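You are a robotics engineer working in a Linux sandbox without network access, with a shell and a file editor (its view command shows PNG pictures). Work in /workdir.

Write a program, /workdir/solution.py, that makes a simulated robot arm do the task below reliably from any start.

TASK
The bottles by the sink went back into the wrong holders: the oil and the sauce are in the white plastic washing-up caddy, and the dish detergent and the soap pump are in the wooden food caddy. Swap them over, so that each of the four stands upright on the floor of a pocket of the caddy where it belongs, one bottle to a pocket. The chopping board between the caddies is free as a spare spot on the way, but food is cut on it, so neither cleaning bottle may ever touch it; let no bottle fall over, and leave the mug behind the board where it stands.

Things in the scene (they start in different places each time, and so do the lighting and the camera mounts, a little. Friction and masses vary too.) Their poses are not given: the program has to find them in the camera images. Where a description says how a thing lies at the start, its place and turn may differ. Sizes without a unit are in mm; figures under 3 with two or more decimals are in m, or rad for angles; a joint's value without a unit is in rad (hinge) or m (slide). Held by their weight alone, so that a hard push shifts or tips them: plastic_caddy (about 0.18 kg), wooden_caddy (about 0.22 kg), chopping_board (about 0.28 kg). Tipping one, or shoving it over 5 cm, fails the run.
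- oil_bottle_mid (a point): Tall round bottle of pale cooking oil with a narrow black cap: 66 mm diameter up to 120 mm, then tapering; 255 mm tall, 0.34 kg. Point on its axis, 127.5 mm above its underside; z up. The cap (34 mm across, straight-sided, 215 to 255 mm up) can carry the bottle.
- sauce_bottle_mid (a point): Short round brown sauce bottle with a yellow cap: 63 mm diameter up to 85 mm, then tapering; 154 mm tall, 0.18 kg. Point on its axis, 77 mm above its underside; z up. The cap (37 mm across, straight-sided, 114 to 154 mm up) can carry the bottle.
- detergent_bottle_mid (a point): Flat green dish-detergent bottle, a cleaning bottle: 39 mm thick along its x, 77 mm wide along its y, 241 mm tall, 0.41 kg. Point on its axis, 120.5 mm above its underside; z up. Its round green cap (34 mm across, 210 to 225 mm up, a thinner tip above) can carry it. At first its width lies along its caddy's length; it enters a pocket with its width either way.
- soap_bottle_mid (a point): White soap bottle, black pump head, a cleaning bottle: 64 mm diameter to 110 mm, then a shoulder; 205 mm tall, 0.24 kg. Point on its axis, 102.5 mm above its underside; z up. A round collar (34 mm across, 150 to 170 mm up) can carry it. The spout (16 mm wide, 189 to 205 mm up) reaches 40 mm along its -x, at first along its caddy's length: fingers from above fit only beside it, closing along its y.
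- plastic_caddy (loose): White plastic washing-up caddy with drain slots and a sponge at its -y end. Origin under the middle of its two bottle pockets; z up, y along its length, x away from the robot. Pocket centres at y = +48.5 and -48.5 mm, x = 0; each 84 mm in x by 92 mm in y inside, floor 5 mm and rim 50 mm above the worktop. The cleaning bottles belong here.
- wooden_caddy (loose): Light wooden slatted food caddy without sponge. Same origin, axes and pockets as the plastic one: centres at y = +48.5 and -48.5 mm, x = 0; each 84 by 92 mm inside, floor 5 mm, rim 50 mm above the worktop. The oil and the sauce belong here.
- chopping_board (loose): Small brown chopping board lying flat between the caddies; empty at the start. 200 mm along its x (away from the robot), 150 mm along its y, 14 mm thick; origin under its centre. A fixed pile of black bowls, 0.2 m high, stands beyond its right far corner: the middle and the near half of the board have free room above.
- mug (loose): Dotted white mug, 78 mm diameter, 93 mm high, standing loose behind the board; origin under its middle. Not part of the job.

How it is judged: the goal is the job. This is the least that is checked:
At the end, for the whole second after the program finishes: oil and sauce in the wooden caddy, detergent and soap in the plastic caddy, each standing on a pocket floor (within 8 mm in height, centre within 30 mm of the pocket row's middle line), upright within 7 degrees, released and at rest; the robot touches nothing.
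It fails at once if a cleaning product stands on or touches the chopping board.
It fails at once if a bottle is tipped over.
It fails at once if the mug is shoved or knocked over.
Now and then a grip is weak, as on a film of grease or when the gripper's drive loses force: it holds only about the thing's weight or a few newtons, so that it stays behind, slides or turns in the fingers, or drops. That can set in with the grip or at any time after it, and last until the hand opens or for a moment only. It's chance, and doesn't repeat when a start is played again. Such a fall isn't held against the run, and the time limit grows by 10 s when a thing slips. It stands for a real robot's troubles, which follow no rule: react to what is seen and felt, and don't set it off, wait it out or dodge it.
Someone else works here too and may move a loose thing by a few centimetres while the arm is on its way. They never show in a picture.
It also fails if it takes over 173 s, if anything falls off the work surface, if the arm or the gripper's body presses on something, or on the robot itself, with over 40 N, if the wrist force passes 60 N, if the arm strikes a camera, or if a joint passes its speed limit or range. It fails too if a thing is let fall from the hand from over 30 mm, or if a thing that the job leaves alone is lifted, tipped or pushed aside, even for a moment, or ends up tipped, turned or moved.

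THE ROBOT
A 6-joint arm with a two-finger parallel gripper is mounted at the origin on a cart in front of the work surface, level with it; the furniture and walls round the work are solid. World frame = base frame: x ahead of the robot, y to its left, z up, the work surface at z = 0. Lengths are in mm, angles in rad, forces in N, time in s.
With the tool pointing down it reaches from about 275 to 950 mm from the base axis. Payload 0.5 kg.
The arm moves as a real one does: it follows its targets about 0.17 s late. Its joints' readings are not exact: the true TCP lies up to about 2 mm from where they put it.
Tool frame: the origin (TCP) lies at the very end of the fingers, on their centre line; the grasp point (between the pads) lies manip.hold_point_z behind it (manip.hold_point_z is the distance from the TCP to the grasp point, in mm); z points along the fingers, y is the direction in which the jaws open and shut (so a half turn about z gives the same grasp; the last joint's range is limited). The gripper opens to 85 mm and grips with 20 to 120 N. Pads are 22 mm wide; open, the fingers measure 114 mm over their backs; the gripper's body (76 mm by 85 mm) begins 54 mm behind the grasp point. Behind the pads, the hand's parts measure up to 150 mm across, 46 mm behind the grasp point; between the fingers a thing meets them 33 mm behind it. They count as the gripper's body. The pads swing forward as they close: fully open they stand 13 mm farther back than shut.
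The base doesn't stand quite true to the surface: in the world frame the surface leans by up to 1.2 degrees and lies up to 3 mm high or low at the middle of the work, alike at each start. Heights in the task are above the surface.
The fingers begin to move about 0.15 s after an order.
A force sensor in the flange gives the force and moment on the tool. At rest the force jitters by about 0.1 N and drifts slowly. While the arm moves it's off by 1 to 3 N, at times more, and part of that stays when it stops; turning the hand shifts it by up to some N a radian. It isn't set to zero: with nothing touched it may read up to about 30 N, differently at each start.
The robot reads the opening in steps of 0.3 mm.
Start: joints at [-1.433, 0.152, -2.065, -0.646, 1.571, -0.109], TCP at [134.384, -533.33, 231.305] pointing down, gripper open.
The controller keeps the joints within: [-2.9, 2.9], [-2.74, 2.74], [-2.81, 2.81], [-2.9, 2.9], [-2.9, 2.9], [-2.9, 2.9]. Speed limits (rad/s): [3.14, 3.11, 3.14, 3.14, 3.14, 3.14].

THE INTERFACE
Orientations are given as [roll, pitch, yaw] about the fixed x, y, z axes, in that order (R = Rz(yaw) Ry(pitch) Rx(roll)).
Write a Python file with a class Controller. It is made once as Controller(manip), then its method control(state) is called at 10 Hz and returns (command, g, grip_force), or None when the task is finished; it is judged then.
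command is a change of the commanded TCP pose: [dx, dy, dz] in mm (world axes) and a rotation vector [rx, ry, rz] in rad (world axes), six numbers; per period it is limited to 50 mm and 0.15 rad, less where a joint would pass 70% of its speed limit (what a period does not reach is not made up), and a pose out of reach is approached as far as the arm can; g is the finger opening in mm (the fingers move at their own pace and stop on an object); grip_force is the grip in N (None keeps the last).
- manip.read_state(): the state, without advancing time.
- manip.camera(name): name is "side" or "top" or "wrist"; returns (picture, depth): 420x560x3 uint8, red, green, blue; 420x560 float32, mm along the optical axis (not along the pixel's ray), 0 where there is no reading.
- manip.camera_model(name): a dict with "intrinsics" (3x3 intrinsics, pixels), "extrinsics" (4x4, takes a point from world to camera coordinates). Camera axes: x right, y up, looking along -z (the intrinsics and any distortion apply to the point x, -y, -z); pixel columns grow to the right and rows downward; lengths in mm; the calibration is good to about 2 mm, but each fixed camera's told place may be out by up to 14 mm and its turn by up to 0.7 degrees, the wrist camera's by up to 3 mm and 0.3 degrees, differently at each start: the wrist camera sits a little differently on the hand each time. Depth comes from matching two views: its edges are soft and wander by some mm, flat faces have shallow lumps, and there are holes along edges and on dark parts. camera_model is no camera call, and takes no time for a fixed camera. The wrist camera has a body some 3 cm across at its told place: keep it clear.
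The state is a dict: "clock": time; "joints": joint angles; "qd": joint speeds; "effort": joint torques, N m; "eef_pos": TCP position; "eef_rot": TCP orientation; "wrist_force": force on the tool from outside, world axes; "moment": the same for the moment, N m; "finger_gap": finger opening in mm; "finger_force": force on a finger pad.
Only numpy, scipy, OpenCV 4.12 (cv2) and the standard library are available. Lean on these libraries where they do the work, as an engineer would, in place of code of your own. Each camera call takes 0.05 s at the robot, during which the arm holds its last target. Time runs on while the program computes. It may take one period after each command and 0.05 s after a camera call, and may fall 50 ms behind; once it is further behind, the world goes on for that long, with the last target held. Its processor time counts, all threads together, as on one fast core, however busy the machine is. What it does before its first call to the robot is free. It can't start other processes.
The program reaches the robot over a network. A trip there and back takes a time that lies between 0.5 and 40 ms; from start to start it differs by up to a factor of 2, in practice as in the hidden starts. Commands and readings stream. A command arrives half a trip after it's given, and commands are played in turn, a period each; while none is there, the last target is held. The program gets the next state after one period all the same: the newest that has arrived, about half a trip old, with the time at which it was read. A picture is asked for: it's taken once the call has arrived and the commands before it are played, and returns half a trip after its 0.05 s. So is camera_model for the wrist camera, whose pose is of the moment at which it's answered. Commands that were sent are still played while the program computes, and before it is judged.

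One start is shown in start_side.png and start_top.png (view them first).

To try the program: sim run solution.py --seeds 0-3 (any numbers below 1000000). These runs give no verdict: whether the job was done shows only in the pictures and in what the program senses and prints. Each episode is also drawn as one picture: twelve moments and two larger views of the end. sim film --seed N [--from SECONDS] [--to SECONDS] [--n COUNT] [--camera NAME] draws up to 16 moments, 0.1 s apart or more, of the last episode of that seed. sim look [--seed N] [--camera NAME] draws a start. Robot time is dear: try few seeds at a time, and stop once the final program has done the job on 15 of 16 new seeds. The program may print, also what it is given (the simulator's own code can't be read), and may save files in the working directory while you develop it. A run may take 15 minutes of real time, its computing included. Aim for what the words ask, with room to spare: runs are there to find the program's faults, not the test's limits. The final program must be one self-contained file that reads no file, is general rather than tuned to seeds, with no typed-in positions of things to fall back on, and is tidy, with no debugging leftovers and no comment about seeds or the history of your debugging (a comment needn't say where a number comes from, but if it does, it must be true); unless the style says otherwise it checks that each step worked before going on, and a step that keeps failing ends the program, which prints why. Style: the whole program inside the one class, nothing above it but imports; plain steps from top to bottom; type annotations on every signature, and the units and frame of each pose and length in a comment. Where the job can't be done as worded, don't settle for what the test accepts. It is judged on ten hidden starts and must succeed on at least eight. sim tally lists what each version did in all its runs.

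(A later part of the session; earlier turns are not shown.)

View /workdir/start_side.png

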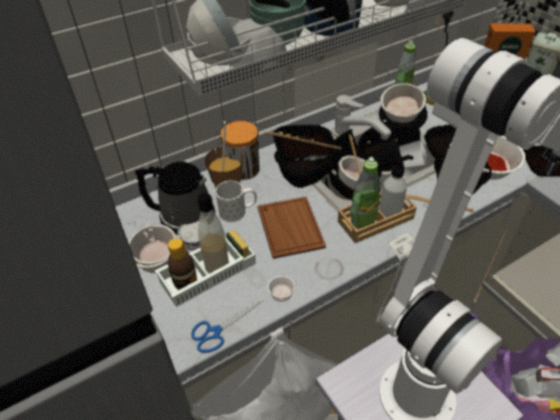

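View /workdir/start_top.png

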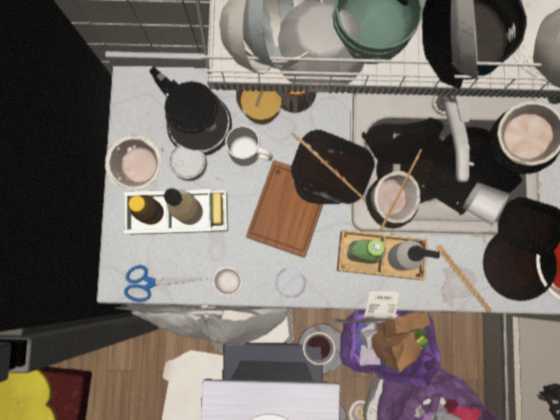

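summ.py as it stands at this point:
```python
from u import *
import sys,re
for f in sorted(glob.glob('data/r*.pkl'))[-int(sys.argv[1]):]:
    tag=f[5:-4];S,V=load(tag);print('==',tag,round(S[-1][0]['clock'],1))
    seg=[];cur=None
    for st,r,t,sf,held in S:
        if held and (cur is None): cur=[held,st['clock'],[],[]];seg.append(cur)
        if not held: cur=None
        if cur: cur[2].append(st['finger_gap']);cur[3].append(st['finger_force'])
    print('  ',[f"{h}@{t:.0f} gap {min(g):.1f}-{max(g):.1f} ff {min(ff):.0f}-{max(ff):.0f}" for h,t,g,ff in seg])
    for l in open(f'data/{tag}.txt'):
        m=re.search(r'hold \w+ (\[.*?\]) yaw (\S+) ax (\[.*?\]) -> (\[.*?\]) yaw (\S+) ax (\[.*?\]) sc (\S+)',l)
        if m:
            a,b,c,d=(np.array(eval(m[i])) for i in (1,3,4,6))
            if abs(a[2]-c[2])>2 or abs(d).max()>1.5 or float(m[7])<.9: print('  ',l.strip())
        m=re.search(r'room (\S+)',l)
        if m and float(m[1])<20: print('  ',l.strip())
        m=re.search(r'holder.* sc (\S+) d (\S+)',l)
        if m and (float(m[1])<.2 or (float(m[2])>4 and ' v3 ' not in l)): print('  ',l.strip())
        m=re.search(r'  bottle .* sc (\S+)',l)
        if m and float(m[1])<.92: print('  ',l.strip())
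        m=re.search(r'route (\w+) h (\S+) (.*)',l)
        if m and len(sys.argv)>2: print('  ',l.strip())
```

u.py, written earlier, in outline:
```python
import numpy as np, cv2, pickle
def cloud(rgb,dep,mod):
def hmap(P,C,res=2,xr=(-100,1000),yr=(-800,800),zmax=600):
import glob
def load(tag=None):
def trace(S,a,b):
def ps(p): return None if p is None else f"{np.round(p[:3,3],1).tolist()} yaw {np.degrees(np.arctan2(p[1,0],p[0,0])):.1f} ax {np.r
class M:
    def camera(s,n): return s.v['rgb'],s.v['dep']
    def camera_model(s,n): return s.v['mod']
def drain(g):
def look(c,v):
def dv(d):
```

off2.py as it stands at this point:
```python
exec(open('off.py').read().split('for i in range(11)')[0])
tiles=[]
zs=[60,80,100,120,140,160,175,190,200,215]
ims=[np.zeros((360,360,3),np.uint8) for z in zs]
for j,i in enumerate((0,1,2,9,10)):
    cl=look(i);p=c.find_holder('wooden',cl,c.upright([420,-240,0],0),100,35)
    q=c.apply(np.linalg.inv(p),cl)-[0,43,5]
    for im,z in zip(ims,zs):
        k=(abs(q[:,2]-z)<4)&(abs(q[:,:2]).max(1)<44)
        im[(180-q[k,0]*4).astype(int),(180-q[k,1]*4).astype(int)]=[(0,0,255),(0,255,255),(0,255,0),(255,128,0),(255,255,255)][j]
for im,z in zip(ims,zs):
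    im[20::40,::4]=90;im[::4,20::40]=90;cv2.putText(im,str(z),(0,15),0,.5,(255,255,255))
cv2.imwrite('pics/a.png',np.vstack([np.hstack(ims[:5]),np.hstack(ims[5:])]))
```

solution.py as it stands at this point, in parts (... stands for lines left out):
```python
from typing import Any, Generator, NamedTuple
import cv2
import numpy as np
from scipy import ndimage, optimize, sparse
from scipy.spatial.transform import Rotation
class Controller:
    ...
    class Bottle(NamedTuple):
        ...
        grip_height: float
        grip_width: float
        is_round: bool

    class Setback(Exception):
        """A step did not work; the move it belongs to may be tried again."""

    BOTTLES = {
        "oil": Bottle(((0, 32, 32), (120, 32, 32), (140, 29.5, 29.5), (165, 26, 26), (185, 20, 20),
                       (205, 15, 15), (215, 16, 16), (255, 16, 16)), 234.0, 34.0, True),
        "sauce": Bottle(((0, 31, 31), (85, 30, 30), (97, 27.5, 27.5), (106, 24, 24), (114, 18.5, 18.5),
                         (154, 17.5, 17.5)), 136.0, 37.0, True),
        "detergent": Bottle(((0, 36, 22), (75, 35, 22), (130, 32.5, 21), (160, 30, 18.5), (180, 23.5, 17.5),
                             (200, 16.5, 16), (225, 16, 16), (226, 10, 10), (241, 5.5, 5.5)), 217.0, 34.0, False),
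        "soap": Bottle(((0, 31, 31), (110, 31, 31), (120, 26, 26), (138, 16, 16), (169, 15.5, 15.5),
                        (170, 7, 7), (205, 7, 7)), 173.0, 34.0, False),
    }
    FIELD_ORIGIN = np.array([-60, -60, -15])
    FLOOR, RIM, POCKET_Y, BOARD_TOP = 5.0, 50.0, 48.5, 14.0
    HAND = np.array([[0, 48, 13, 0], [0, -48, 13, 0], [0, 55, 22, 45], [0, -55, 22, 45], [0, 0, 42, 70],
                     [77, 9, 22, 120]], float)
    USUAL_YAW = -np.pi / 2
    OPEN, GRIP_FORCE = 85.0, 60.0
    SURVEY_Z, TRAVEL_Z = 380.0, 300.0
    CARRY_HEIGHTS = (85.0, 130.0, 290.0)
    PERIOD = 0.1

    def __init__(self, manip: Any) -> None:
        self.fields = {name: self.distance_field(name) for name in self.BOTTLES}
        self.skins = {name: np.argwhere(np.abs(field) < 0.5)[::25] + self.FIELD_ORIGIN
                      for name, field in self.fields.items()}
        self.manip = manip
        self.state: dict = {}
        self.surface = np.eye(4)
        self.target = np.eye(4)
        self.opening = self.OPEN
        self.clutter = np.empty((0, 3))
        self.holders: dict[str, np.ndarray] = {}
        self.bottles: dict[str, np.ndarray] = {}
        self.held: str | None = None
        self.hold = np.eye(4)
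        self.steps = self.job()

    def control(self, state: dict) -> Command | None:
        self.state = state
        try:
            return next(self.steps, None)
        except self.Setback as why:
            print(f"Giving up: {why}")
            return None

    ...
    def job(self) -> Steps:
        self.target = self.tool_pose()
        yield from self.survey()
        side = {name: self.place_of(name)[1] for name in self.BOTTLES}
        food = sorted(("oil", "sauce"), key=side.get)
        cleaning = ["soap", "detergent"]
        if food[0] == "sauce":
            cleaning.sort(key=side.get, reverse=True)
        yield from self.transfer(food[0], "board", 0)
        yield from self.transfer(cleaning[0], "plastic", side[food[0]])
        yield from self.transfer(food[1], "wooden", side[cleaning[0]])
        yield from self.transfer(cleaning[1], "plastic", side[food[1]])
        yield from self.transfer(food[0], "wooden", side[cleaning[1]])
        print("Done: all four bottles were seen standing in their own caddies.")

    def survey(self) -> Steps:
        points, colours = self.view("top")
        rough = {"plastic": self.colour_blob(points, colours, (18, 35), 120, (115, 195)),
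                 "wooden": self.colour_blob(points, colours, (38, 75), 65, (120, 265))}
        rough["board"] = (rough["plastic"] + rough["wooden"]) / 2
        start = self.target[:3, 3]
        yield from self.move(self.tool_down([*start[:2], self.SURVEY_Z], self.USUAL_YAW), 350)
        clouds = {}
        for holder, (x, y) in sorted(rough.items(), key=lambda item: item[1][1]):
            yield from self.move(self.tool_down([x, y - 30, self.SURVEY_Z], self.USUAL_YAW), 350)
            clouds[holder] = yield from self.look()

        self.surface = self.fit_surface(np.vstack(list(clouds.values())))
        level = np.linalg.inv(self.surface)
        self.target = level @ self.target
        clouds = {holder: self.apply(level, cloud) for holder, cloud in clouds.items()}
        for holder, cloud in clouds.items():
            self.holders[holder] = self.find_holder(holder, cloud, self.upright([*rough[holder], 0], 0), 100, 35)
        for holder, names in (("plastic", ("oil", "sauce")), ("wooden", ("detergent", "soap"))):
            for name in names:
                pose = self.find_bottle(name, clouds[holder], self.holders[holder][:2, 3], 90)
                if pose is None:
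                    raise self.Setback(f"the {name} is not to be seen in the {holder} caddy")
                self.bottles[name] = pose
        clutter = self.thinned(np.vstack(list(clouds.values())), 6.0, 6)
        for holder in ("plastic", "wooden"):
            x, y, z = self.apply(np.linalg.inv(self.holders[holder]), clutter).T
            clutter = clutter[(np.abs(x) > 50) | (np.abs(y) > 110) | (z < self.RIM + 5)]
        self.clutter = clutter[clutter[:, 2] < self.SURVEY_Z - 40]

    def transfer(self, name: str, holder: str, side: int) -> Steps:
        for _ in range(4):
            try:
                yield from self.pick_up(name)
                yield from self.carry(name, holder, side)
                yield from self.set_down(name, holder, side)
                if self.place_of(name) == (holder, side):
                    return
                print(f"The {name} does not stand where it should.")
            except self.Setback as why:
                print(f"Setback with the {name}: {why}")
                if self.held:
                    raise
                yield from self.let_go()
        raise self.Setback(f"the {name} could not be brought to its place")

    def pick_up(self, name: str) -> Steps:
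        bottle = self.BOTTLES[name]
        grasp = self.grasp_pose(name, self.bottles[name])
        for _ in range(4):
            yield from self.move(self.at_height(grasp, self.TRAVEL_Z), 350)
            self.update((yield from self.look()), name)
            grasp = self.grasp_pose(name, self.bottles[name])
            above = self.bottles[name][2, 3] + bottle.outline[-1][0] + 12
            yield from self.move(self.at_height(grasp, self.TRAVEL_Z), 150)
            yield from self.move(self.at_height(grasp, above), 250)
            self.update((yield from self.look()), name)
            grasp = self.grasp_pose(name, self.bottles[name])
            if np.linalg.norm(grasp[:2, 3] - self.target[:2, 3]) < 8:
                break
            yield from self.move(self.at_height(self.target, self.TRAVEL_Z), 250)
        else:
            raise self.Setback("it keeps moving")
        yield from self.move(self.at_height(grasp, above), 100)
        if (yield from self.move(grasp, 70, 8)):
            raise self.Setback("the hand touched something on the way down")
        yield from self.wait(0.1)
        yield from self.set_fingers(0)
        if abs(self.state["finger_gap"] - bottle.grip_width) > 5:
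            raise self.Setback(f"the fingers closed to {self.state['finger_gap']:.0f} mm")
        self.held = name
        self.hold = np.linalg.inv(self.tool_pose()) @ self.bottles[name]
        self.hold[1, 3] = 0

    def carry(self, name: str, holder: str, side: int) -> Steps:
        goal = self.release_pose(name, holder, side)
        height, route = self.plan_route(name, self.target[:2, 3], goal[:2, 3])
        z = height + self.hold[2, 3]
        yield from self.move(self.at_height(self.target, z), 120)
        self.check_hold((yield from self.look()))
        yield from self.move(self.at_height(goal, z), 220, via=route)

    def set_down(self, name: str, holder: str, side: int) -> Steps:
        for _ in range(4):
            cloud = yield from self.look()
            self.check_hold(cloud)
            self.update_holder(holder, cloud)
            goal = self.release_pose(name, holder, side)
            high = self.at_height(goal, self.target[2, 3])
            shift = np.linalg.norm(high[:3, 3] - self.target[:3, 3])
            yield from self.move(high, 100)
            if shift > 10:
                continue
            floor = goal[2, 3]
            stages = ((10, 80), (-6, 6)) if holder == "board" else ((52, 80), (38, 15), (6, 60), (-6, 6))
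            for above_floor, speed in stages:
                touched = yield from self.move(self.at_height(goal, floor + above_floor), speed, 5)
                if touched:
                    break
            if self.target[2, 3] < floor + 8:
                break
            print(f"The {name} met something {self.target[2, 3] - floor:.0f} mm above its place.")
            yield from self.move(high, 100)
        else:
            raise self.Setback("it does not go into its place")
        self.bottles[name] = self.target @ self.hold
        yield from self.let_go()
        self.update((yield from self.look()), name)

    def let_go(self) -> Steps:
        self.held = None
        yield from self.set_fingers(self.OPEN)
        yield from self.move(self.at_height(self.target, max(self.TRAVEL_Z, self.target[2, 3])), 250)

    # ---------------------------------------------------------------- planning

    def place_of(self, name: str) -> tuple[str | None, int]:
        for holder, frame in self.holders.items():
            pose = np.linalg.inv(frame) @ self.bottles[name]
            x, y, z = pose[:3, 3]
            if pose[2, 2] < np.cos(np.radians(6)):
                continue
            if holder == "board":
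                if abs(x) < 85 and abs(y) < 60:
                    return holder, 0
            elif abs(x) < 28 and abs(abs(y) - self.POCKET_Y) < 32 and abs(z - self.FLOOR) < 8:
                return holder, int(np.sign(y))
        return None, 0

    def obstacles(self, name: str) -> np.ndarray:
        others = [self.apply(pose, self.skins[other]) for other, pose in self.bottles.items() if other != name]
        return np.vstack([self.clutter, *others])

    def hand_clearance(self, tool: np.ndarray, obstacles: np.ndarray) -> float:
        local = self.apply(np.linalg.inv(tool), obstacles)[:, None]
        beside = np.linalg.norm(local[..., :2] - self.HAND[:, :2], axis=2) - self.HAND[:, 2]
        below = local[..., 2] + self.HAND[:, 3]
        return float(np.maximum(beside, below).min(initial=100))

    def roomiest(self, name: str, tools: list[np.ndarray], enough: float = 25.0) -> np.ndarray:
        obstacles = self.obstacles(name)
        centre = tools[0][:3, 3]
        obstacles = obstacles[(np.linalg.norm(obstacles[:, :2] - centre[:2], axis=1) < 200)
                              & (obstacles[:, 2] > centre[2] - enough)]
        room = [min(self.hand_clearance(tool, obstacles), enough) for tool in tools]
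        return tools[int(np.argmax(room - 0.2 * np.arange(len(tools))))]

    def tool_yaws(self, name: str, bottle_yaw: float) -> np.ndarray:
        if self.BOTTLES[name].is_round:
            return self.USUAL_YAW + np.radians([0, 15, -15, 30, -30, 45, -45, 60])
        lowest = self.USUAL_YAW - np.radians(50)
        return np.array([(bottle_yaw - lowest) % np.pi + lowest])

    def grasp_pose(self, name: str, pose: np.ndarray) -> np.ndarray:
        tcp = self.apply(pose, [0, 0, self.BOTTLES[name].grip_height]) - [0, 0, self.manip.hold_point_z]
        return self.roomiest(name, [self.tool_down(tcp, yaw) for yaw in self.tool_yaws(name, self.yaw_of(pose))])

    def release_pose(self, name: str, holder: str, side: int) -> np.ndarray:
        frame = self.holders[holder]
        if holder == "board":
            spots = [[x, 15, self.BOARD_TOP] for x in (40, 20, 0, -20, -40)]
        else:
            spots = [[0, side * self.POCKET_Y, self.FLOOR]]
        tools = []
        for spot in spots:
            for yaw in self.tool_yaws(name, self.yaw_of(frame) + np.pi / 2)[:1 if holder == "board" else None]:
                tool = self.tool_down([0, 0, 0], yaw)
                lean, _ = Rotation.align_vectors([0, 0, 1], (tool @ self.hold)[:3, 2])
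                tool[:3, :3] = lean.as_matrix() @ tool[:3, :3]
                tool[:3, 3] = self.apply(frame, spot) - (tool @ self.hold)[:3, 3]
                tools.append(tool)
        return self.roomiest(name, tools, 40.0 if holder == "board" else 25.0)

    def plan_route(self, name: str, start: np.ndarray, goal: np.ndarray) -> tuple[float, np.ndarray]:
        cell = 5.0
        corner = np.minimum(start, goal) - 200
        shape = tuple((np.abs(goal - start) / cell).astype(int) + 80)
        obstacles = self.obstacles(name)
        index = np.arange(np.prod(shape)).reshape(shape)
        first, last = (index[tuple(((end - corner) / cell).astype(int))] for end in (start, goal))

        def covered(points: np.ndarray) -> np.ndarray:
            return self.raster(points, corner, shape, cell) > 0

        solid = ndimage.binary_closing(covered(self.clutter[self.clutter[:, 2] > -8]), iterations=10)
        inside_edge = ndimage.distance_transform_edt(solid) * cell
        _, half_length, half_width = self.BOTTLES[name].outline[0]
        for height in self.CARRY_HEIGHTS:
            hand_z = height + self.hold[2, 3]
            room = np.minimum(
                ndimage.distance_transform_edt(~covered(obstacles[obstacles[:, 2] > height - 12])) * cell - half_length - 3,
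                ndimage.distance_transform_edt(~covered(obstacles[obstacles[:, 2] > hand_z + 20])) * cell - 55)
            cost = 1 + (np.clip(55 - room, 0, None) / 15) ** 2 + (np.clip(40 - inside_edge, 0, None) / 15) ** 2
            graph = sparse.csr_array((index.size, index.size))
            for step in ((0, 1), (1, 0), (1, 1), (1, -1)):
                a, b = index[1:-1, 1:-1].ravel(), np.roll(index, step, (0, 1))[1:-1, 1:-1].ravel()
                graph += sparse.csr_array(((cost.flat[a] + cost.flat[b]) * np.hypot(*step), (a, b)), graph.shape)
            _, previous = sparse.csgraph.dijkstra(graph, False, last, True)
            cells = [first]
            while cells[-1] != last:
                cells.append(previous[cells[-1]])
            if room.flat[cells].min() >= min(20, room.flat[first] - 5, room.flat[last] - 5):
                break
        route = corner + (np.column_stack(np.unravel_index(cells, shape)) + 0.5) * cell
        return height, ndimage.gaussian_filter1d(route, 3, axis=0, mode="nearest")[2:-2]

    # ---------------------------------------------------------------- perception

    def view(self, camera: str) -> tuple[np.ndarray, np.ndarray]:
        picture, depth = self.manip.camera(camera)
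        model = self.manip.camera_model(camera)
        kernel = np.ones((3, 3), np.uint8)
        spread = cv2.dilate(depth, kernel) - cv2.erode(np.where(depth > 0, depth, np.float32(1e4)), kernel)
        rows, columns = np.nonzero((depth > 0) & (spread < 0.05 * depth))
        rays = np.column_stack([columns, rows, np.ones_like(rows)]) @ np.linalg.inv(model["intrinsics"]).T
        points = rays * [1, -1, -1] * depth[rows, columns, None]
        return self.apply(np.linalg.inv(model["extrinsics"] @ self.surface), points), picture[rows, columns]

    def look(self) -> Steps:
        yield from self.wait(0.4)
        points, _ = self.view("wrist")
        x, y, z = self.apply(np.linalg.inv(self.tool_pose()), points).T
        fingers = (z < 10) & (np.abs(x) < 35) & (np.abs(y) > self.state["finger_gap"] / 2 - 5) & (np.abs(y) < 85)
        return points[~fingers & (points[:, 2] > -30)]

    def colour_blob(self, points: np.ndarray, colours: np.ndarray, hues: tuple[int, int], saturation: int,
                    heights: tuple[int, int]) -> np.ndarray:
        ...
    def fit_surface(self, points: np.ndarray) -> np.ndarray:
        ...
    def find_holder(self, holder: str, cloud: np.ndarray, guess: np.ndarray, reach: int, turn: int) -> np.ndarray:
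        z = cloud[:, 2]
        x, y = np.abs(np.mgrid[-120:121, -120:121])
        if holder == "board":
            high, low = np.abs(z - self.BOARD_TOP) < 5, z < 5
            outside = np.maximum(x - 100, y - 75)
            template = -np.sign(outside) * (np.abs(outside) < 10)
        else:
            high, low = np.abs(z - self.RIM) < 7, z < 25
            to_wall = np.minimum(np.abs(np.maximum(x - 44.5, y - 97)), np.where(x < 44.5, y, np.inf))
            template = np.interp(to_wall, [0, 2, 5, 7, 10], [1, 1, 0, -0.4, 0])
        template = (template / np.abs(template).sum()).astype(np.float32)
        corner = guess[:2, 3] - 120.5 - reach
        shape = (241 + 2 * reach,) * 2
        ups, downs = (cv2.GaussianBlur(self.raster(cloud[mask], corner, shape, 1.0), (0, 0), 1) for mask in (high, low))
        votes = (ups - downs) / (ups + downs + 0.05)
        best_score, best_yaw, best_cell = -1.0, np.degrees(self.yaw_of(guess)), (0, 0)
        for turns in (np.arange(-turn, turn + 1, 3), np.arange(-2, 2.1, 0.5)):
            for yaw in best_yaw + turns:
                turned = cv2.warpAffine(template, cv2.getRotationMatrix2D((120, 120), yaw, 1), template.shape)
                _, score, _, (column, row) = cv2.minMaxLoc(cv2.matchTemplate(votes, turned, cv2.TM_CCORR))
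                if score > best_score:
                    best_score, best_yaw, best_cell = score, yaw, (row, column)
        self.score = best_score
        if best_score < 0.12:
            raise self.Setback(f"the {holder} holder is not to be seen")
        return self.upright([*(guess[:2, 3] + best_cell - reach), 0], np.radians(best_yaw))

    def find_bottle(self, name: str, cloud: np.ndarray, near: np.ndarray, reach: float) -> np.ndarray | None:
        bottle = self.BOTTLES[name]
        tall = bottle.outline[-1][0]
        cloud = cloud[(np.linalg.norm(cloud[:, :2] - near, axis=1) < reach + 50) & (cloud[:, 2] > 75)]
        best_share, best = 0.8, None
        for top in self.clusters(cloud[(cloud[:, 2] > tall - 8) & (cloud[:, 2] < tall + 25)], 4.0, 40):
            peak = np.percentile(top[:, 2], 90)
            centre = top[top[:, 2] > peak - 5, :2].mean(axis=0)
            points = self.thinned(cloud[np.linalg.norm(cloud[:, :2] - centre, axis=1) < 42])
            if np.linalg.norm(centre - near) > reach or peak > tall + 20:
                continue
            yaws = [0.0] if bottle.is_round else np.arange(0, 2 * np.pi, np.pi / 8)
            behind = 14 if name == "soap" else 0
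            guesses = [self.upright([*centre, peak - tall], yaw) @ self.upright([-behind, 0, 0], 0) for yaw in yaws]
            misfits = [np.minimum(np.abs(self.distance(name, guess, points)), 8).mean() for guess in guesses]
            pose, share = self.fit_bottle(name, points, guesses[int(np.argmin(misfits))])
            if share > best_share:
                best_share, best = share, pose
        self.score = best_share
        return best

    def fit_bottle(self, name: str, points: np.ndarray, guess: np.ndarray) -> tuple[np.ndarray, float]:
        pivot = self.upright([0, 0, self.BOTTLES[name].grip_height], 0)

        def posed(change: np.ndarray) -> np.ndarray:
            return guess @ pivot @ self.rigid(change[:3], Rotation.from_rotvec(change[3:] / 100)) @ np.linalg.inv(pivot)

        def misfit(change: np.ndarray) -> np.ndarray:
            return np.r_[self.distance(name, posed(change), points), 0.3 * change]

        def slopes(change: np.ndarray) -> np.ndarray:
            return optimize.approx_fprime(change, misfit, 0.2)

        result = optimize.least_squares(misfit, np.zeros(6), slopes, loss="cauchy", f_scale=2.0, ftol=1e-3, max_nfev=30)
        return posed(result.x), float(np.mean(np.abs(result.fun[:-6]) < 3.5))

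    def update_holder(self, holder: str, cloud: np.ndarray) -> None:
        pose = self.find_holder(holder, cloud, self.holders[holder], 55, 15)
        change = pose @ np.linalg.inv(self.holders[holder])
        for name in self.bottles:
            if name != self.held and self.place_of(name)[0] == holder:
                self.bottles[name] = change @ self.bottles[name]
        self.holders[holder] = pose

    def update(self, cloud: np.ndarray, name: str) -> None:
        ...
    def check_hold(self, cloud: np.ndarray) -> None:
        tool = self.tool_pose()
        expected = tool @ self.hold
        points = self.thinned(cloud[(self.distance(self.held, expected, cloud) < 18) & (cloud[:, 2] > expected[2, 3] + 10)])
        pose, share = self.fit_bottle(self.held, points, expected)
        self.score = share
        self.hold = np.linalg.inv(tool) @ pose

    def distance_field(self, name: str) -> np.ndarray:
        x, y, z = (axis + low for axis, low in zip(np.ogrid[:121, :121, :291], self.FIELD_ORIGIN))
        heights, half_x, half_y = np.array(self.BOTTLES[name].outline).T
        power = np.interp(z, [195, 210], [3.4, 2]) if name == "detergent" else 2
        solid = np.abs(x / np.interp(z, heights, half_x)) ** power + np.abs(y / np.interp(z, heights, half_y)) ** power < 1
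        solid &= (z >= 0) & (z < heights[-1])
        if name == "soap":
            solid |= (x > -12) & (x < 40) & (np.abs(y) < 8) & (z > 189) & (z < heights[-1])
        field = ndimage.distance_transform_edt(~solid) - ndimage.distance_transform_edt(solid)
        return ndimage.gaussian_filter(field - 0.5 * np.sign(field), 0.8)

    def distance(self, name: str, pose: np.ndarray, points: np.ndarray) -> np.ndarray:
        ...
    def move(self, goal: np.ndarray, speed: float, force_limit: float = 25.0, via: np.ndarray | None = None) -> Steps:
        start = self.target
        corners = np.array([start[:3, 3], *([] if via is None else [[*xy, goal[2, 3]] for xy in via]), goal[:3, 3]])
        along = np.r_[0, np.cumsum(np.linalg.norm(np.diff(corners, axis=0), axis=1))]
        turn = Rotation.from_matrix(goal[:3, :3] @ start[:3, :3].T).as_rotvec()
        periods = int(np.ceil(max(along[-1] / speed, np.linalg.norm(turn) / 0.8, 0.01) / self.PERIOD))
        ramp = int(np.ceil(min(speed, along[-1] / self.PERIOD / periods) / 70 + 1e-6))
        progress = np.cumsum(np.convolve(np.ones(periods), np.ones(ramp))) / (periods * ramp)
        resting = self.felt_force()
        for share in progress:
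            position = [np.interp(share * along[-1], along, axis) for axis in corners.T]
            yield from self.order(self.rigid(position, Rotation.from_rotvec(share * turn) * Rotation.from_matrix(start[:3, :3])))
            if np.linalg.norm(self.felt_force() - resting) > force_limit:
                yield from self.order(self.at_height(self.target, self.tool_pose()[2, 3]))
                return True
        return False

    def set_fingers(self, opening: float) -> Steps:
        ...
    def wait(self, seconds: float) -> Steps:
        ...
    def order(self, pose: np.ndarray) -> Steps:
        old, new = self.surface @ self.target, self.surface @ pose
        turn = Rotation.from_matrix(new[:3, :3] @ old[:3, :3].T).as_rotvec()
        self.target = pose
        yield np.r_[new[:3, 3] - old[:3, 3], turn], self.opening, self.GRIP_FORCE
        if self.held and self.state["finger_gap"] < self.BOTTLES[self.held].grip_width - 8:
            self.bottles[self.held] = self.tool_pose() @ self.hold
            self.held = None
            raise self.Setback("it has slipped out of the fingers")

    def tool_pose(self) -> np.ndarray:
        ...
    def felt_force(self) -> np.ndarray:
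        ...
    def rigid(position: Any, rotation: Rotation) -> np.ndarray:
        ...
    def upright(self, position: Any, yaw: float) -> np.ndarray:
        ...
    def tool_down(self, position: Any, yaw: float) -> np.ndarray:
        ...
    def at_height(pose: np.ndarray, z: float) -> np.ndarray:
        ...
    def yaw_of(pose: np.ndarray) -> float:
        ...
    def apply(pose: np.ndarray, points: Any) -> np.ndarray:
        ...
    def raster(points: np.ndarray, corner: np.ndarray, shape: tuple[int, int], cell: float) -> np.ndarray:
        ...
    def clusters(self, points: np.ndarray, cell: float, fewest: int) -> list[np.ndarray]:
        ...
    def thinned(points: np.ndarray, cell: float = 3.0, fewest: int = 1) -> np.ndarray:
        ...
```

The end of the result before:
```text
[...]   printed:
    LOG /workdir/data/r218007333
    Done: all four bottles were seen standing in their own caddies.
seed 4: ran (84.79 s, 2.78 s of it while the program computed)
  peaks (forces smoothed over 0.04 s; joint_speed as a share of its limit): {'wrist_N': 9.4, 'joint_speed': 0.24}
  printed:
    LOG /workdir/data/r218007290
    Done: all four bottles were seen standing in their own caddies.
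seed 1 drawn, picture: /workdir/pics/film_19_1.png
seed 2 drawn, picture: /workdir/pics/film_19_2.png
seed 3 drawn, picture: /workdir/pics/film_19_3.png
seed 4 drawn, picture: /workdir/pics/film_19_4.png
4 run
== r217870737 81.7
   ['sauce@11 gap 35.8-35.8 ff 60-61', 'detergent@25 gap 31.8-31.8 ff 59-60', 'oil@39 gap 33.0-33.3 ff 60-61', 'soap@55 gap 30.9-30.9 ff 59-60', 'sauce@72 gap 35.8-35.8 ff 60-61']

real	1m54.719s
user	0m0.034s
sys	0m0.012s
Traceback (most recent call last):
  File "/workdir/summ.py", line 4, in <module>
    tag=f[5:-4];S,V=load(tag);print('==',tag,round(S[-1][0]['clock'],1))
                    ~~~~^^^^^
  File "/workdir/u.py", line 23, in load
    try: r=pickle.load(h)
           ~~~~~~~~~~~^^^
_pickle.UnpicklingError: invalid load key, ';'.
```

```bash
cd /workdir; rm data/r218007290.*; sed -i 's|%10\*\*9}'"'"'|%10**9}{np.random.default_rng().integers(100,999)}'"'"'|' harness.txt; grep -n "s.tag=" harness.txt; python3 summ.py 2 r; python3 - <<'E'
from u import *
o=[]
for tag,f in (('r218007430','film_19_2'),('r218007333','film_19_3')):
    S,V=load(tag);a=V[0]['rgb'][...,::-1];b=cv2.resize(cv2.imread(f'pics/{f}.png')[675:,600:],(560,420));o.append(np.hstack([a,b]))
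cv2.imwrite('pics/a.png',cv2.resize(np.vstack(o),None,fx=1.5,fy=1.5))
E
```

View /workdir/pics/a.png

```text
17:        s.views=[]; s.log=[]; s.txt=[]; s.score=0; s.tag=f'/workdir/data/r{_tm.time_ns()//10**6%10**9}{np.random.default_rng().integers(100,999)}'
== r218007333 84.6
   ['oil@13 gap 33.0-33.3 ff 60-61', 'soap@28 gap 30.9-30.9 ff 59-60', 'sauce@45 gap 35.8-35.8 ff 59-60', 'detergent@60 gap 31.8-31.8 ff 60-61', 'oil@75 gap 33.0-33.0 ff 60-61']
   12.6 v5   route oil h 130.0 [[402, -286], [449, -278], [483, -232], [479, -182], [471, -132], [460, -82], [468, -32]]
   27.8 v10   route soap h 130.0 [[536, 232], [502, 185], [452, 135], [402, 85], [382, 35], [382, -15], [403, -65], [451, -103], [475, -150], [481, -200], [473, -250], [427, -288]]
   44.7 v15   route sauce h 85.0 [[392, -172], [375, -124], [374, -74], [374, -24], [375, 26], [397, 76], [444, 126], [494, 176], [535, 225]]
   59.6 v20   route detergent h 85.0 [[533, 349], [485, 348], [435, 317], [389, 267], [380, 217], [380, 167], [379, 117], [375, 67], [375, 17], [377, -33], [390, -83], [390, -133]]
   74.9 v25   route oil h 85.0 [[494, 16], [448, 64], [419, 114], [418, 164], [418, 214], [419, 264], [439, 314], [488, 347]]
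== r218007430 80.4
   ['oil@11 gap 33.3-33.3 ff 60-61', 'soap@25 gap 30.9-30.9 ff 59-60', 'sauce@40 gap 35.8-35.8 ff 59-59', 'detergent@56 gap 31.8-31.8 ff 60-61', 'oil@72 gap 33.3-33.3 ff 60-61']
   11.0 v5   route oil h 85.0 [[530, 141], [495, 93], [486, 43], [473, -7]]
   24.6 v10   route soap h 85.0 [[392, -326], [347, -305], [320, -255], [319, -205], [333, -155], [358, -105], [355, -55], [355, -5], [376, 45], [424, 95], [474, 129], [521, 144]]
   40.3 v15   route sauce h 85.0 [[538, 258], [494, 269], [444, 237], [394, 187], [369, 137], [369, 87], [365, 37], [359, -13], [359, -63], [353, -113], [315, -163], [309, -213], [316, -263], [351, -312]]
   56.2 v20   route detergent h 85.0 [[409, -210], [378, -162], [364, -112], [360, -62], [360, -12], [368, 38], [402, 88], [405, 138], [407, 188], [440, 238], [490, 272], [534, 259]]
   71.9 v25   route oil h 85.0 [[459, -45], [417, -92], [411, -142], [411, -192]]
```

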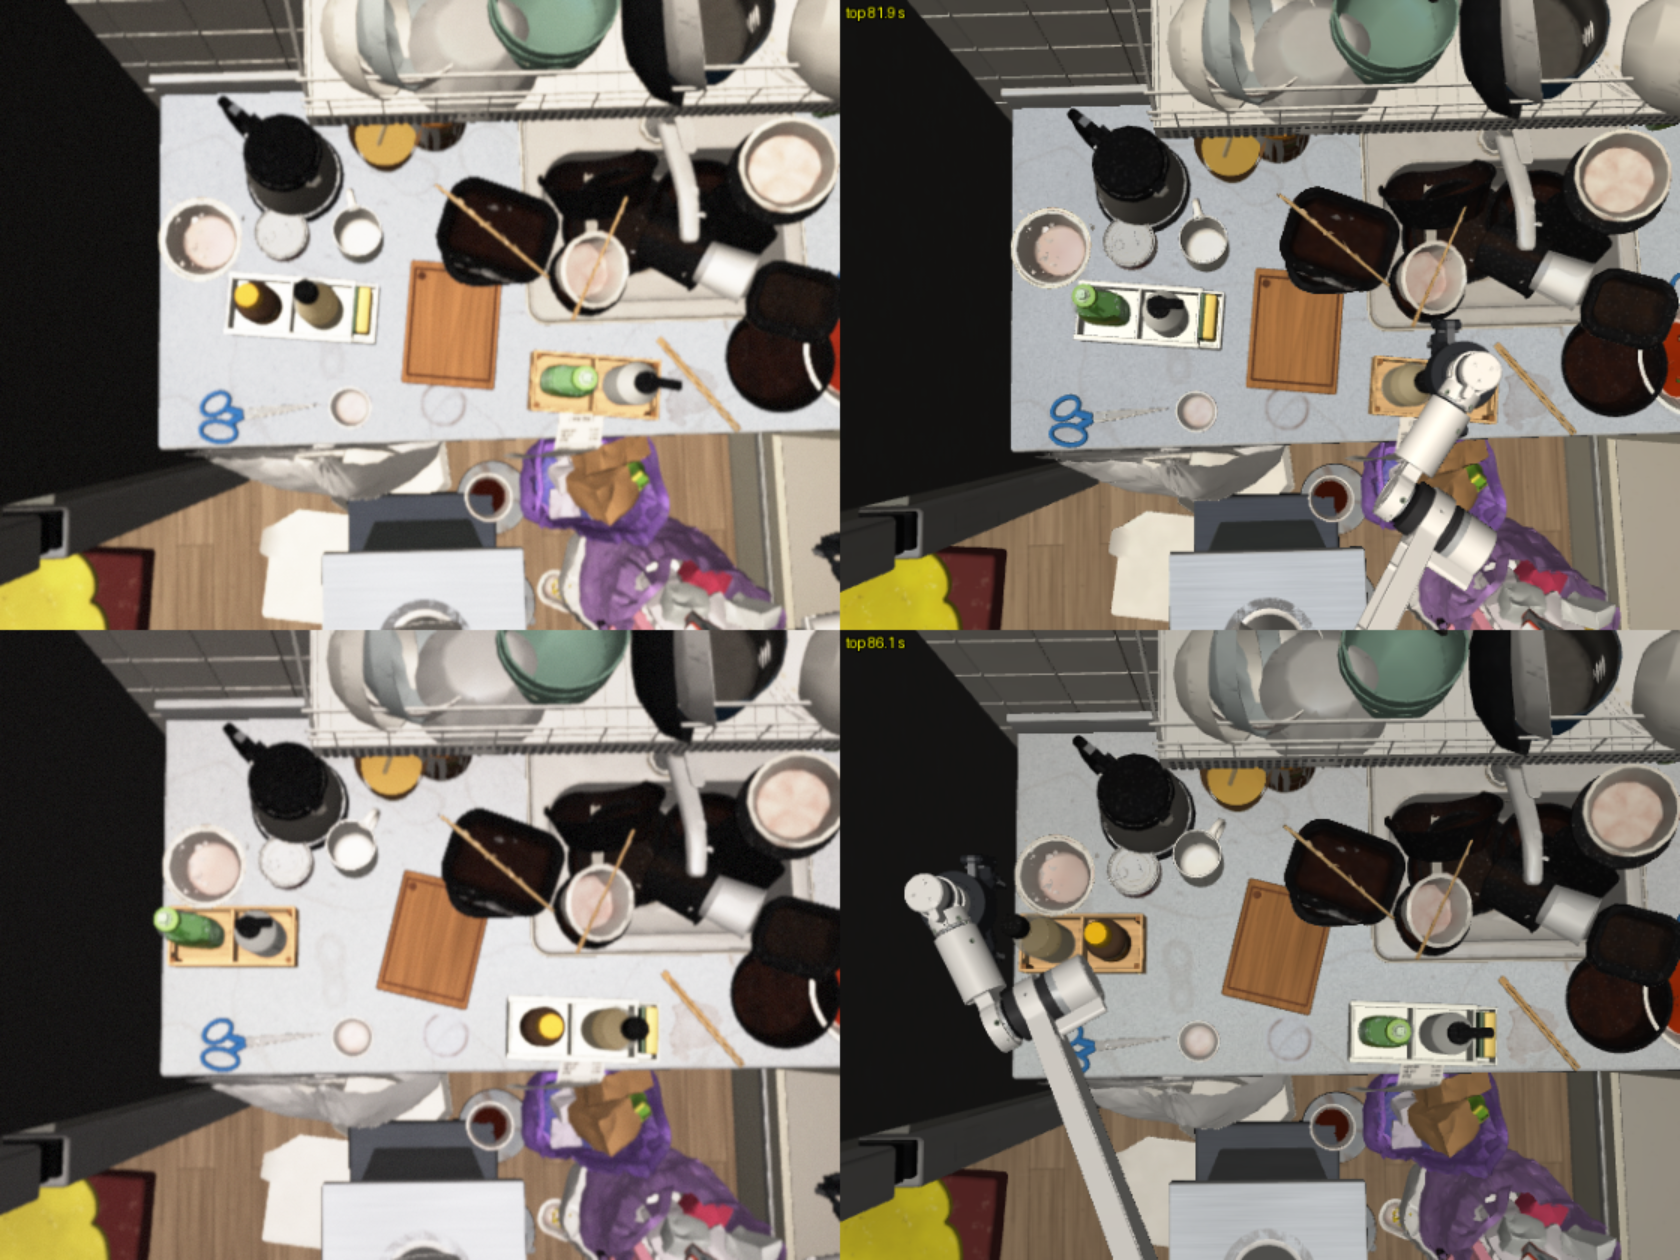

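```bash
cd /workdir; cp solution.py v1.py; python3 - <<'E'
s=open('solution.py').read()
def between(a,b,new):
    global s
    i=s.index(a);j=s.index(b,i);s=s[:i]+new+s[j:]
def rep(a,b):
    global s
    assert s.count(a)==1,a
    s=s.replace(a,b)
rep('''    BOTTLES = {''','''    class Contact(Setback):
        """The wrist felt more force than the motion allows."""

    BOTTLES = {''')
rep("    CARRY_HEIGHTS = (85.0, 130.0, 290.0)\n","    CARRY_Z = 85.0\n")
rep("        self.hold = np.eye(4)\n","        self.hold = np.eye(4)\n        self.held_gap = 0.0\n")
rep('''        print("Done: all''','''        yield from self.inspect()
        print("Done: all''')
between("    def transfer(","    # ---------------------------------------------------------------- planning",'''    def transfer(self, name: str, holder: str, side: int) -> Steps:
        for _ in range(6):
            try:
                if not self.held:
                    yield from self.approach(name)
                    yield from self.grasp(name)
                yield from self.carry(name, holder, side)
                yield from self.set_down(name, holder, side)
                return
            except self.Setback as why:
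                print(f"Setback with the {name}: {why}")
        raise self.Setback(f"the {name} could not be brought to its place")

    def approach(self, name: str) -> Steps:
        yield from self.let_go()
        yield from self.move(self.at_height(self.grasp_pose(name), self.TRAVEL_Z), 350)
        for back, z in ((0, self.TRAVEL_Z), (20, self.SURVEY_Z), (110, self.SURVEY_Z)):
            yield from self.move(self.upright([0, -back, 0], 0) @ self.at_height(self.target, z), 250)
            if self.update_bottle(name, (yield from self.look())):
                break
        else:
            raise self.Setback("it is not to be seen standing")
        grasp = self.grasp_pose(name)
        top = self.bottles[name][2, 3] + self.BOTTLES[name].outline[-1][0]
        yield from self.move(self.at_height(grasp, self.TRAVEL_Z), 250)
        yield from self.move(self.at_height(grasp, top + 12), 200)
        if not self.update_bottle(name, (yield from self.look())):
            raise self.Setback("it is not to be seen under the hand")
        if np.linalg.norm(self.grasp_pose(name)[:2, 3] - grasp[:2, 3]) > 8:
            raise self.Setback("it has been moved")

    def grasp(self, name: str) -> Steps:
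        grasp = self.grasp_pose(name)
        yield from self.move(self.at_height(grasp, self.target[2, 3]), 100)
        yield from self.move(grasp, 60, 8)
        yield from self.wait(0.1)
        yield from self.set_fingers(0)
        if abs(self.state["finger_gap"] - self.BOTTLES[name].grip_width) > 6:
            raise self.Setback(f"the fingers closed to {self.state['finger_gap']:.0f} mm")
        self.held, self.held_gap = name, self.state["finger_gap"]
        self.hold = np.linalg.inv(self.tool_pose()) @ self.bottles[name]
        self.hold[1, 3] = 0
        try:
            yield from self.move(self.at_height(grasp, grasp[2, 3] + 20), 70)
            slid = self.update_hold((yield from self.look()))
            if slid > 3 or self.state["finger_force"] < self.GRIP_FORCE / 2:
                raise self.Setback(f"the grip is weak (slid {slid:.0f} mm)")
        except self.Setback:
            self.held = None
            if self.state["finger_gap"] > 4:
                yield from self.lower(grasp[2, 3], 10)
            raise

    def carry(self, name: str, holder: str, side: int) -> Steps:
        for pause_at in (150, 0):
            self.update_hold((yield from self.look(0.4 if pause_at == 0 else 0.1)))
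            goal = self.release_pose(name, holder, side)
            route = self.plan_route(name, goal[:2, 3])
            yield from self.move(self.at_height(self.target, route[0, 2]), 120)
            near = np.linalg.norm(route[:, :2] - self.holders[holder][:2, 3], axis=1) < pause_at
            if near.any():
                route = route[:np.argmax(near) + 1]
            goal[:3, 3] = route[-1]
            yield from self.move(goal, 220, via=route)
            if pause_at:
                self.update_holder(holder, (yield from self.look()))

    def set_down(self, name: str, holder: str, side: int) -> Steps:
        cloud = yield from self.look()
        self.update_hold(cloud)
        if not self.update_holder(holder, cloud):
            raise self.Setback(f"the {holder} holder is not to be seen")
        goal = self.release_pose(name, holder, side)
        if np.linalg.norm(goal[:2, 3] - self.target[:2, 3]) > 12:
            raise self.Setback("its place has been moved")
        yield from self.move(self.at_height(goal, self.target[2, 3]), 100)
        stages = ((10, 50), (-6, 7)) if holder == "board" else ((54, 60), (38, 15), (7, 50), (-6, 7))
        for above_floor, speed in stages:
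            if (yield from self.lower(goal[2, 3] + above_floor, speed)):
                break
        else:
            raise self.Setback("it does not touch down")
        if self.target[2, 3] > goal[2, 3] + 8:
            raise self.Setback(f"it met something {self.target[2, 3] - goal[2, 3]:.0f} mm above its place")
        self.bottles[name] = self.tool_pose() @ self.hold
        yield from self.let_go()
        if not self.update_bottle(name, (yield from self.look())) or self.place_of(name) != (holder, side):
            raise self.Setback("it does not stand in its place")

    def let_go(self) -> Steps:
        self.held = None
        if self.opening != self.OPEN:
            yield from self.set_fingers(self.OPEN)
        yield from self.move(self.at_height(self.target, max(self.TRAVEL_Z, self.target[2, 3])), 250)

    def inspect(self) -> Steps:
        yield from self.move(self.at_height(self.target, self.SURVEY_Z), 250)
        for holder, names in (("wooden", ("oil", "sauce")), ("plastic", ("detergent", "soap"))):
            yield from self.move(self.tool_down(self.holders[holder][:3, 3] + [0, -30, self.SURVEY_Z], self.USUAL_YAW), 350)
            cloud = yield from self.look()
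            for name in names:
                if not self.update_bottle(name, cloud) or self.place_of(name)[0] != holder:
                    raise self.Setback(f"the {name} no longer stands in the {holder} caddy")

''')
rep('''np.radians([0, 15, -15, 30, -30, 45, -45, 60])''','''np.radians([0, 15, -15, 30, -30, 45, -45, 60, 75, 90])''')
rep('''    def grasp_pose(self, name: str, pose: np.ndarray) -> np.ndarray:
''','''    def grasp_pose(self, name: str) -> np.ndarray:
        pose = self.bottles[name]
''')
rep('''            spots = [[x, 15, self.BOARD_TOP] for x in (40, 20, 0, -20, -40)]
''','''            tall = self.apply(np.linalg.inv(frame), self.clutter[self.clutter[:, 2] > 35])[:, :2]
            spots = [[x, 20, self.BOARD_TOP] for x in (40, 20, 0, -20, -40)
                     if x < 0 or np.linalg.norm(tall - [x, 20], axis=1).min() > 70]
''')
rep("[:1 if holder == \"board\" else None]","")
rep('''40.0 if holder == "board" else 25.0)''','''35.0 if holder == "board" else 25.0)''')
rep("room - 0.2 * np.arange(len(tools))","room - 0.1 * np.arange(len(tools))")
between("    def plan_route(","    # ---------------------------------------------------------------- perception",'''    def plan_route(self, name: str, goal: np.ndarray) -> np.ndarray:
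        cell = 5.0
        start = self.target[:2, 3]
        corner = np.minimum(start, goal) - 200
        shape = tuple((np.abs(goal - start) / cell).astype(int) + 80)
        obstacles = self.obstacles(name)
        cells = np.floor((obstacles[:, :2] - corner) / cell).astype(int)
        inside = np.all((cells >= 0) & (cells < shape), axis=1)
        heights = np.full(shape, -100.0)
        np.maximum.at(heights, tuple(cells[inside].T), obstacles[inside, 2])

        def tallest_within(half_x: float, half_y: float) -> np.ndarray:
            size = (2 * round(half_y / cell) + 1, 2 * round(half_x / cell) + 1)
            return cv2.dilate(heights, cv2.getStructuringElement(cv2.MORPH_ELLIPSE, size))

        def over(reach: float) -> np.ndarray:
            return np.maximum(tallest_within(reach, reach) + 15, self.CARRY_Z)

        needed = np.maximum(over(50), tallest_within(80, 55) - self.hold[2, 3] - 15)
        worktop = ndimage.binary_closing(np.pad(heights > -8, 10, "edge"), iterations=10)[10:-10, 10:-10]
        from_edge = ndimage.distance_transform_edt(worktop) * cell - ndimage.distance_transform_edt(~worktop) * cell
        cost = (1 + (needed - self.CARRY_Z) / 10 + sum(over(reach) - self.CARRY_Z for reach in (60, 70, 85)) / 100
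                + (np.clip(40 - from_edge, 0, None) / 12) ** 2)

        index = np.arange(cost.size).reshape(shape)
        graph = sparse.csr_array((cost.size, cost.size))
        for step in ((0, 1), (1, 0), (1, 1), (1, -1)):
            a, b = index[1:-1, 1:-1].ravel(), np.roll(index, step, (0, 1))[1:-1, 1:-1].ravel()
            graph += sparse.csr_array(((cost.flat[a] + cost.flat[b]) * np.hypot(*step), (a, b)), graph.shape)
        first, last = (index[tuple(((end - corner) / cell).astype(int))] for end in (start, goal))
        _, previous = sparse.csgraph.dijkstra(graph, False, last, True)
        path = [first]
        while path[-1] != last:
            path.append(previous[path[-1]])

        xy = corner + (np.column_stack(np.unravel_index(path, shape)) + 0.5) * cell
        xy = np.vstack([start, ndimage.gaussian_filter1d(xy, 2, axis=0, mode="nearest")[1:-1], goal])
        z = needed[tuple(((xy - corner) / cell).astype(int).T)]
        z = ndimage.grey_dilation(z, structure=-8.0 * np.clip(np.abs(np.arange(-40, 41)) - 2, 0, None), mode="nearest")
        return np.column_stack([xy, ndimage.gaussian_filter1d(z, 1.5, mode="nearest") + self.hold[2, 3]])

''')
rep('''    def look(self) -> Steps:
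        yield from self.wait(0.4)''','''    def look(self, settle: float = 0.4) -> Steps:
        yield from self.wait(settle)''')
rep('''            self.holders[holder] = self.find_holder(holder, cloud, self.upright([*rough[holder], 0], 0), 100, 35)
''','''            pose = self.find_holder(holder, cloud, self.upright([*rough[holder], 0], 0), 100, 35)
            if pose is None:
                raise self.Setback(f"the {holder} holder is not to be seen")
            self.holders[holder] = pose
''')
rep('''            raise self.Setback(f"the {holder} holder is not to be seen")
        return self.upright''','''            return None
        return self.upright''')
between("    def update_holder(","    def distance_field(",'''    def update_holder(self, holder: str, cloud: np.ndarray) -> bool:
        pose = self.find_holder(holder, cloud, self.holders[holder], 50, 15)
        if pose is None:
            return False
        change = pose @ np.linalg.inv(self.holders[holder])
        for name in self.bottles:
            if name != self.held and self.place_of(name)[0] == holder:
                self.bottles[name] = change @ self.bottles[name]
        self.holders[holder] = pose
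        return True

    def update_bottle(self, name: str, cloud: np.ndarray) -> bool:
        holder, _ = self.place_of(name)
        if holder:
            self.update_holder(holder, cloud)
        pose = self.find_bottle(name, cloud, self.bottles[name][:2, 3], 150)
        if pose is not None:
            self.bottles[name] = pose
        return pose is not None

    def update_hold(self, cloud: np.ndarray) -> float:
        tool = self.tool_pose()
        expected = tool @ self.hold
        x, y, z = self.apply(np.linalg.inv(expected), cloud).T
        points = self.thinned(cloud[(np.hypot(x, y) < 48) & (z > 50)])
        guesses = [expected @ self.upright([0, 0, -slide], 0) for slide in range(0, 50, 3)]
        pose, share = self.fit_bottle(self.held, points, guesses)
        self.score = share
        if share < 0.7:
            raise self.Setback("it is not to be seen in the hand")
        before, self.hold = self.hold, np.linalg.inv(tool) @ pose
        return float(self.hold[2, 3] - before[2, 3])

''')
rep('''            misfits = [np.minimum(np.abs(self.distance(name, guess, points)), 8).mean() for guess in guesses]
            pose, share = self.fit_bottle(name, points, guesses[int(np.argmin(misfits))])
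''','''            pose, share = self.fit_bottle(name, points, guesses)
''')
rep('''points: np.ndarray, guess: np.ndarray) -> tuple[np.ndarray, float]:
''','''points: np.ndarray, guesses: list[np.ndarray]) -> tuple[np.ndarray, float]:
        if len(points) < 60:
            return guesses[0], 0.0
        guess = guesses[np.argmin([np.minimum(np.abs(self.distance(name, pose, points)), 8).mean() for pose in guesses])]
''')
rep('''*([] if via is None else [[*xy, goal[2, 3]] for xy in via])''','''*([] if via is None else via)''')
rep('''        periods = int(np.ceil(max(along[-1] / speed, np.linalg.norm(turn) / 0.8, 0.01) / self.PERIOD))
''','''        periods = int(np.ceil(max(along[-1] / speed, np.linalg.norm(turn) / 0.8, 0.01) / self.PERIOD))
''')
rep('''                return True
        return False

    def set_fingers''','''                raise self.Contact("the hand has touched something")

    def lower(self, z: float, speed: float) -> Steps:
        try:
            yield from self.move(self.at_height(self.target, z), speed, 5)
        except self.Contact:
            return True
        return False

    def set_fingers''')
rep('''        if self.held and self.state["finger_gap"] < self.BOTTLES[self.held].grip_width - 8:
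            self.bottles[self.held] = self.tool_pose() @ self.hold
            self.held = None
            raise self.Setback("it has slipped out of the fingers")
''','''        if self.held and self.state["finger_gap"] < self.held_gap - 4:
            name, self.held = self.held, None
            self.bottles[name] = self.upright([*(self.tool_pose() @ self.hold)[:2, 3], 0], self.yaw_of(self.bottles[name]))
            yield from self.set_fingers(0)
            if self.state["finger_gap"] < 4:
                raise self.Setback("it has slipped out of the fingers")
            self.held, self.held_gap = name, self.state["finger_gap"]
            raise self.Setback("it has slid in the fingers")
''')
open('solution.py','w').write(s)

s=open('harness.txt').read()
rep('''r=super().find_holder(h,c,g,*a); d=np.linalg.norm(r[:2,3]-g[:2,3])''','''r=super().find_holder(h,c,g,*a); d=-1 if r is None else np.linalg.norm(r[:2,3]-g[:2,3])''')
s=s.replace('check_hold','update_hold')
rep('''def plan_route(s,n,a,b):
        r=super().plan_route(n,a,b); s.note(f"  route {n} h {r[0]} {np.round(r[1][::10]).astype(int).tolist()}"); return r''','''def plan_route(s,n,*a):
        r=super().plan_route(n,*a); s.route=r; s.note(f"  route {n} h {r[:,2].max()-s.hold[2,3]:.0f} {np.round(r[::8]-[0,0,s.hold[2,3]]).astype(int).tolist()}"); return r''')
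open('harness.txt','w').write(s)
E
cat > routes.py <<'E'
from u import *
import solution,sys
class C(solution.Controller):
    def view(s,cam):
        s.manip.v=s.V.pop(0);s.state=s.manip.v['state'];return super().view(cam)
    def look(s,*a):
        s.state=s.V[0]['state'];return (yield from super().look(*a))
    def move(s,g,*a,**k):
        s.target=g;return;yield
c=C(M());out=[]
for tag in sys.argv[1:]:
    S,V=load(tag);c.V=list(V);c.state=V[0]['state'];c.surface=np.eye(4);c.bottles={};c.holders={};c.held=None
    h=None
    def transfer(name,holder,side):
        global im
        if not len(ims): pass
        g=c.grasp_pose(name);c.target=g;c.hold=np.linalg.inv(g)@c.bottles[name];goal=c.release_pose(name,holder,side)
        r=c.plan_route(name,goal[:2,3]);o=c.obstacles(name)
        _,_,hc=hmap(o,np.zeros((len(o),3),np.uint8),4,(280,680),(-420,440),300);hc=cv2.resize(cv2.dilate(hc,np.ones((2,2))),None,fx=2,fy=2,interpolation=0)
        for p in r:
            z=p[2]-c.hold[2,3];cv2.circle(hc,(int((440-p[1])/2),int((680-p[0])/2)),2,(255,255,255) if z<90 else (0,255,255) if z<140 else (0,0,255),-1)
        cv2.putText(hc,f"{name} {r[:,2].max()-c.hold[2,3]:.0f} yaw {np.degrees(c.yaw_of(g)):.0f} {np.degrees(c.yaw_of(goal)):.0f}",(0,15),0,.5,(255,255,255));ims.append(hc)
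        c.bottles[name]=goal@c.hold;return;yield
    c.transfer=transfer;c.inspect=lambda:iter(());ims=[]
    drain(c.job());out.append(np.vstack(ims))
cv2.imwrite('pics/a.png',np.hstack(out))
E
python3 routes.py r217870737 r218007333 r218007430
```

View /workdir/pics/a.png

```text
Done: all four bottles were seen standing in their own caddies.
Done: all four bottles were seen standing in their own caddies.
Done: all four bottles were seen standing in their own caddies.
```

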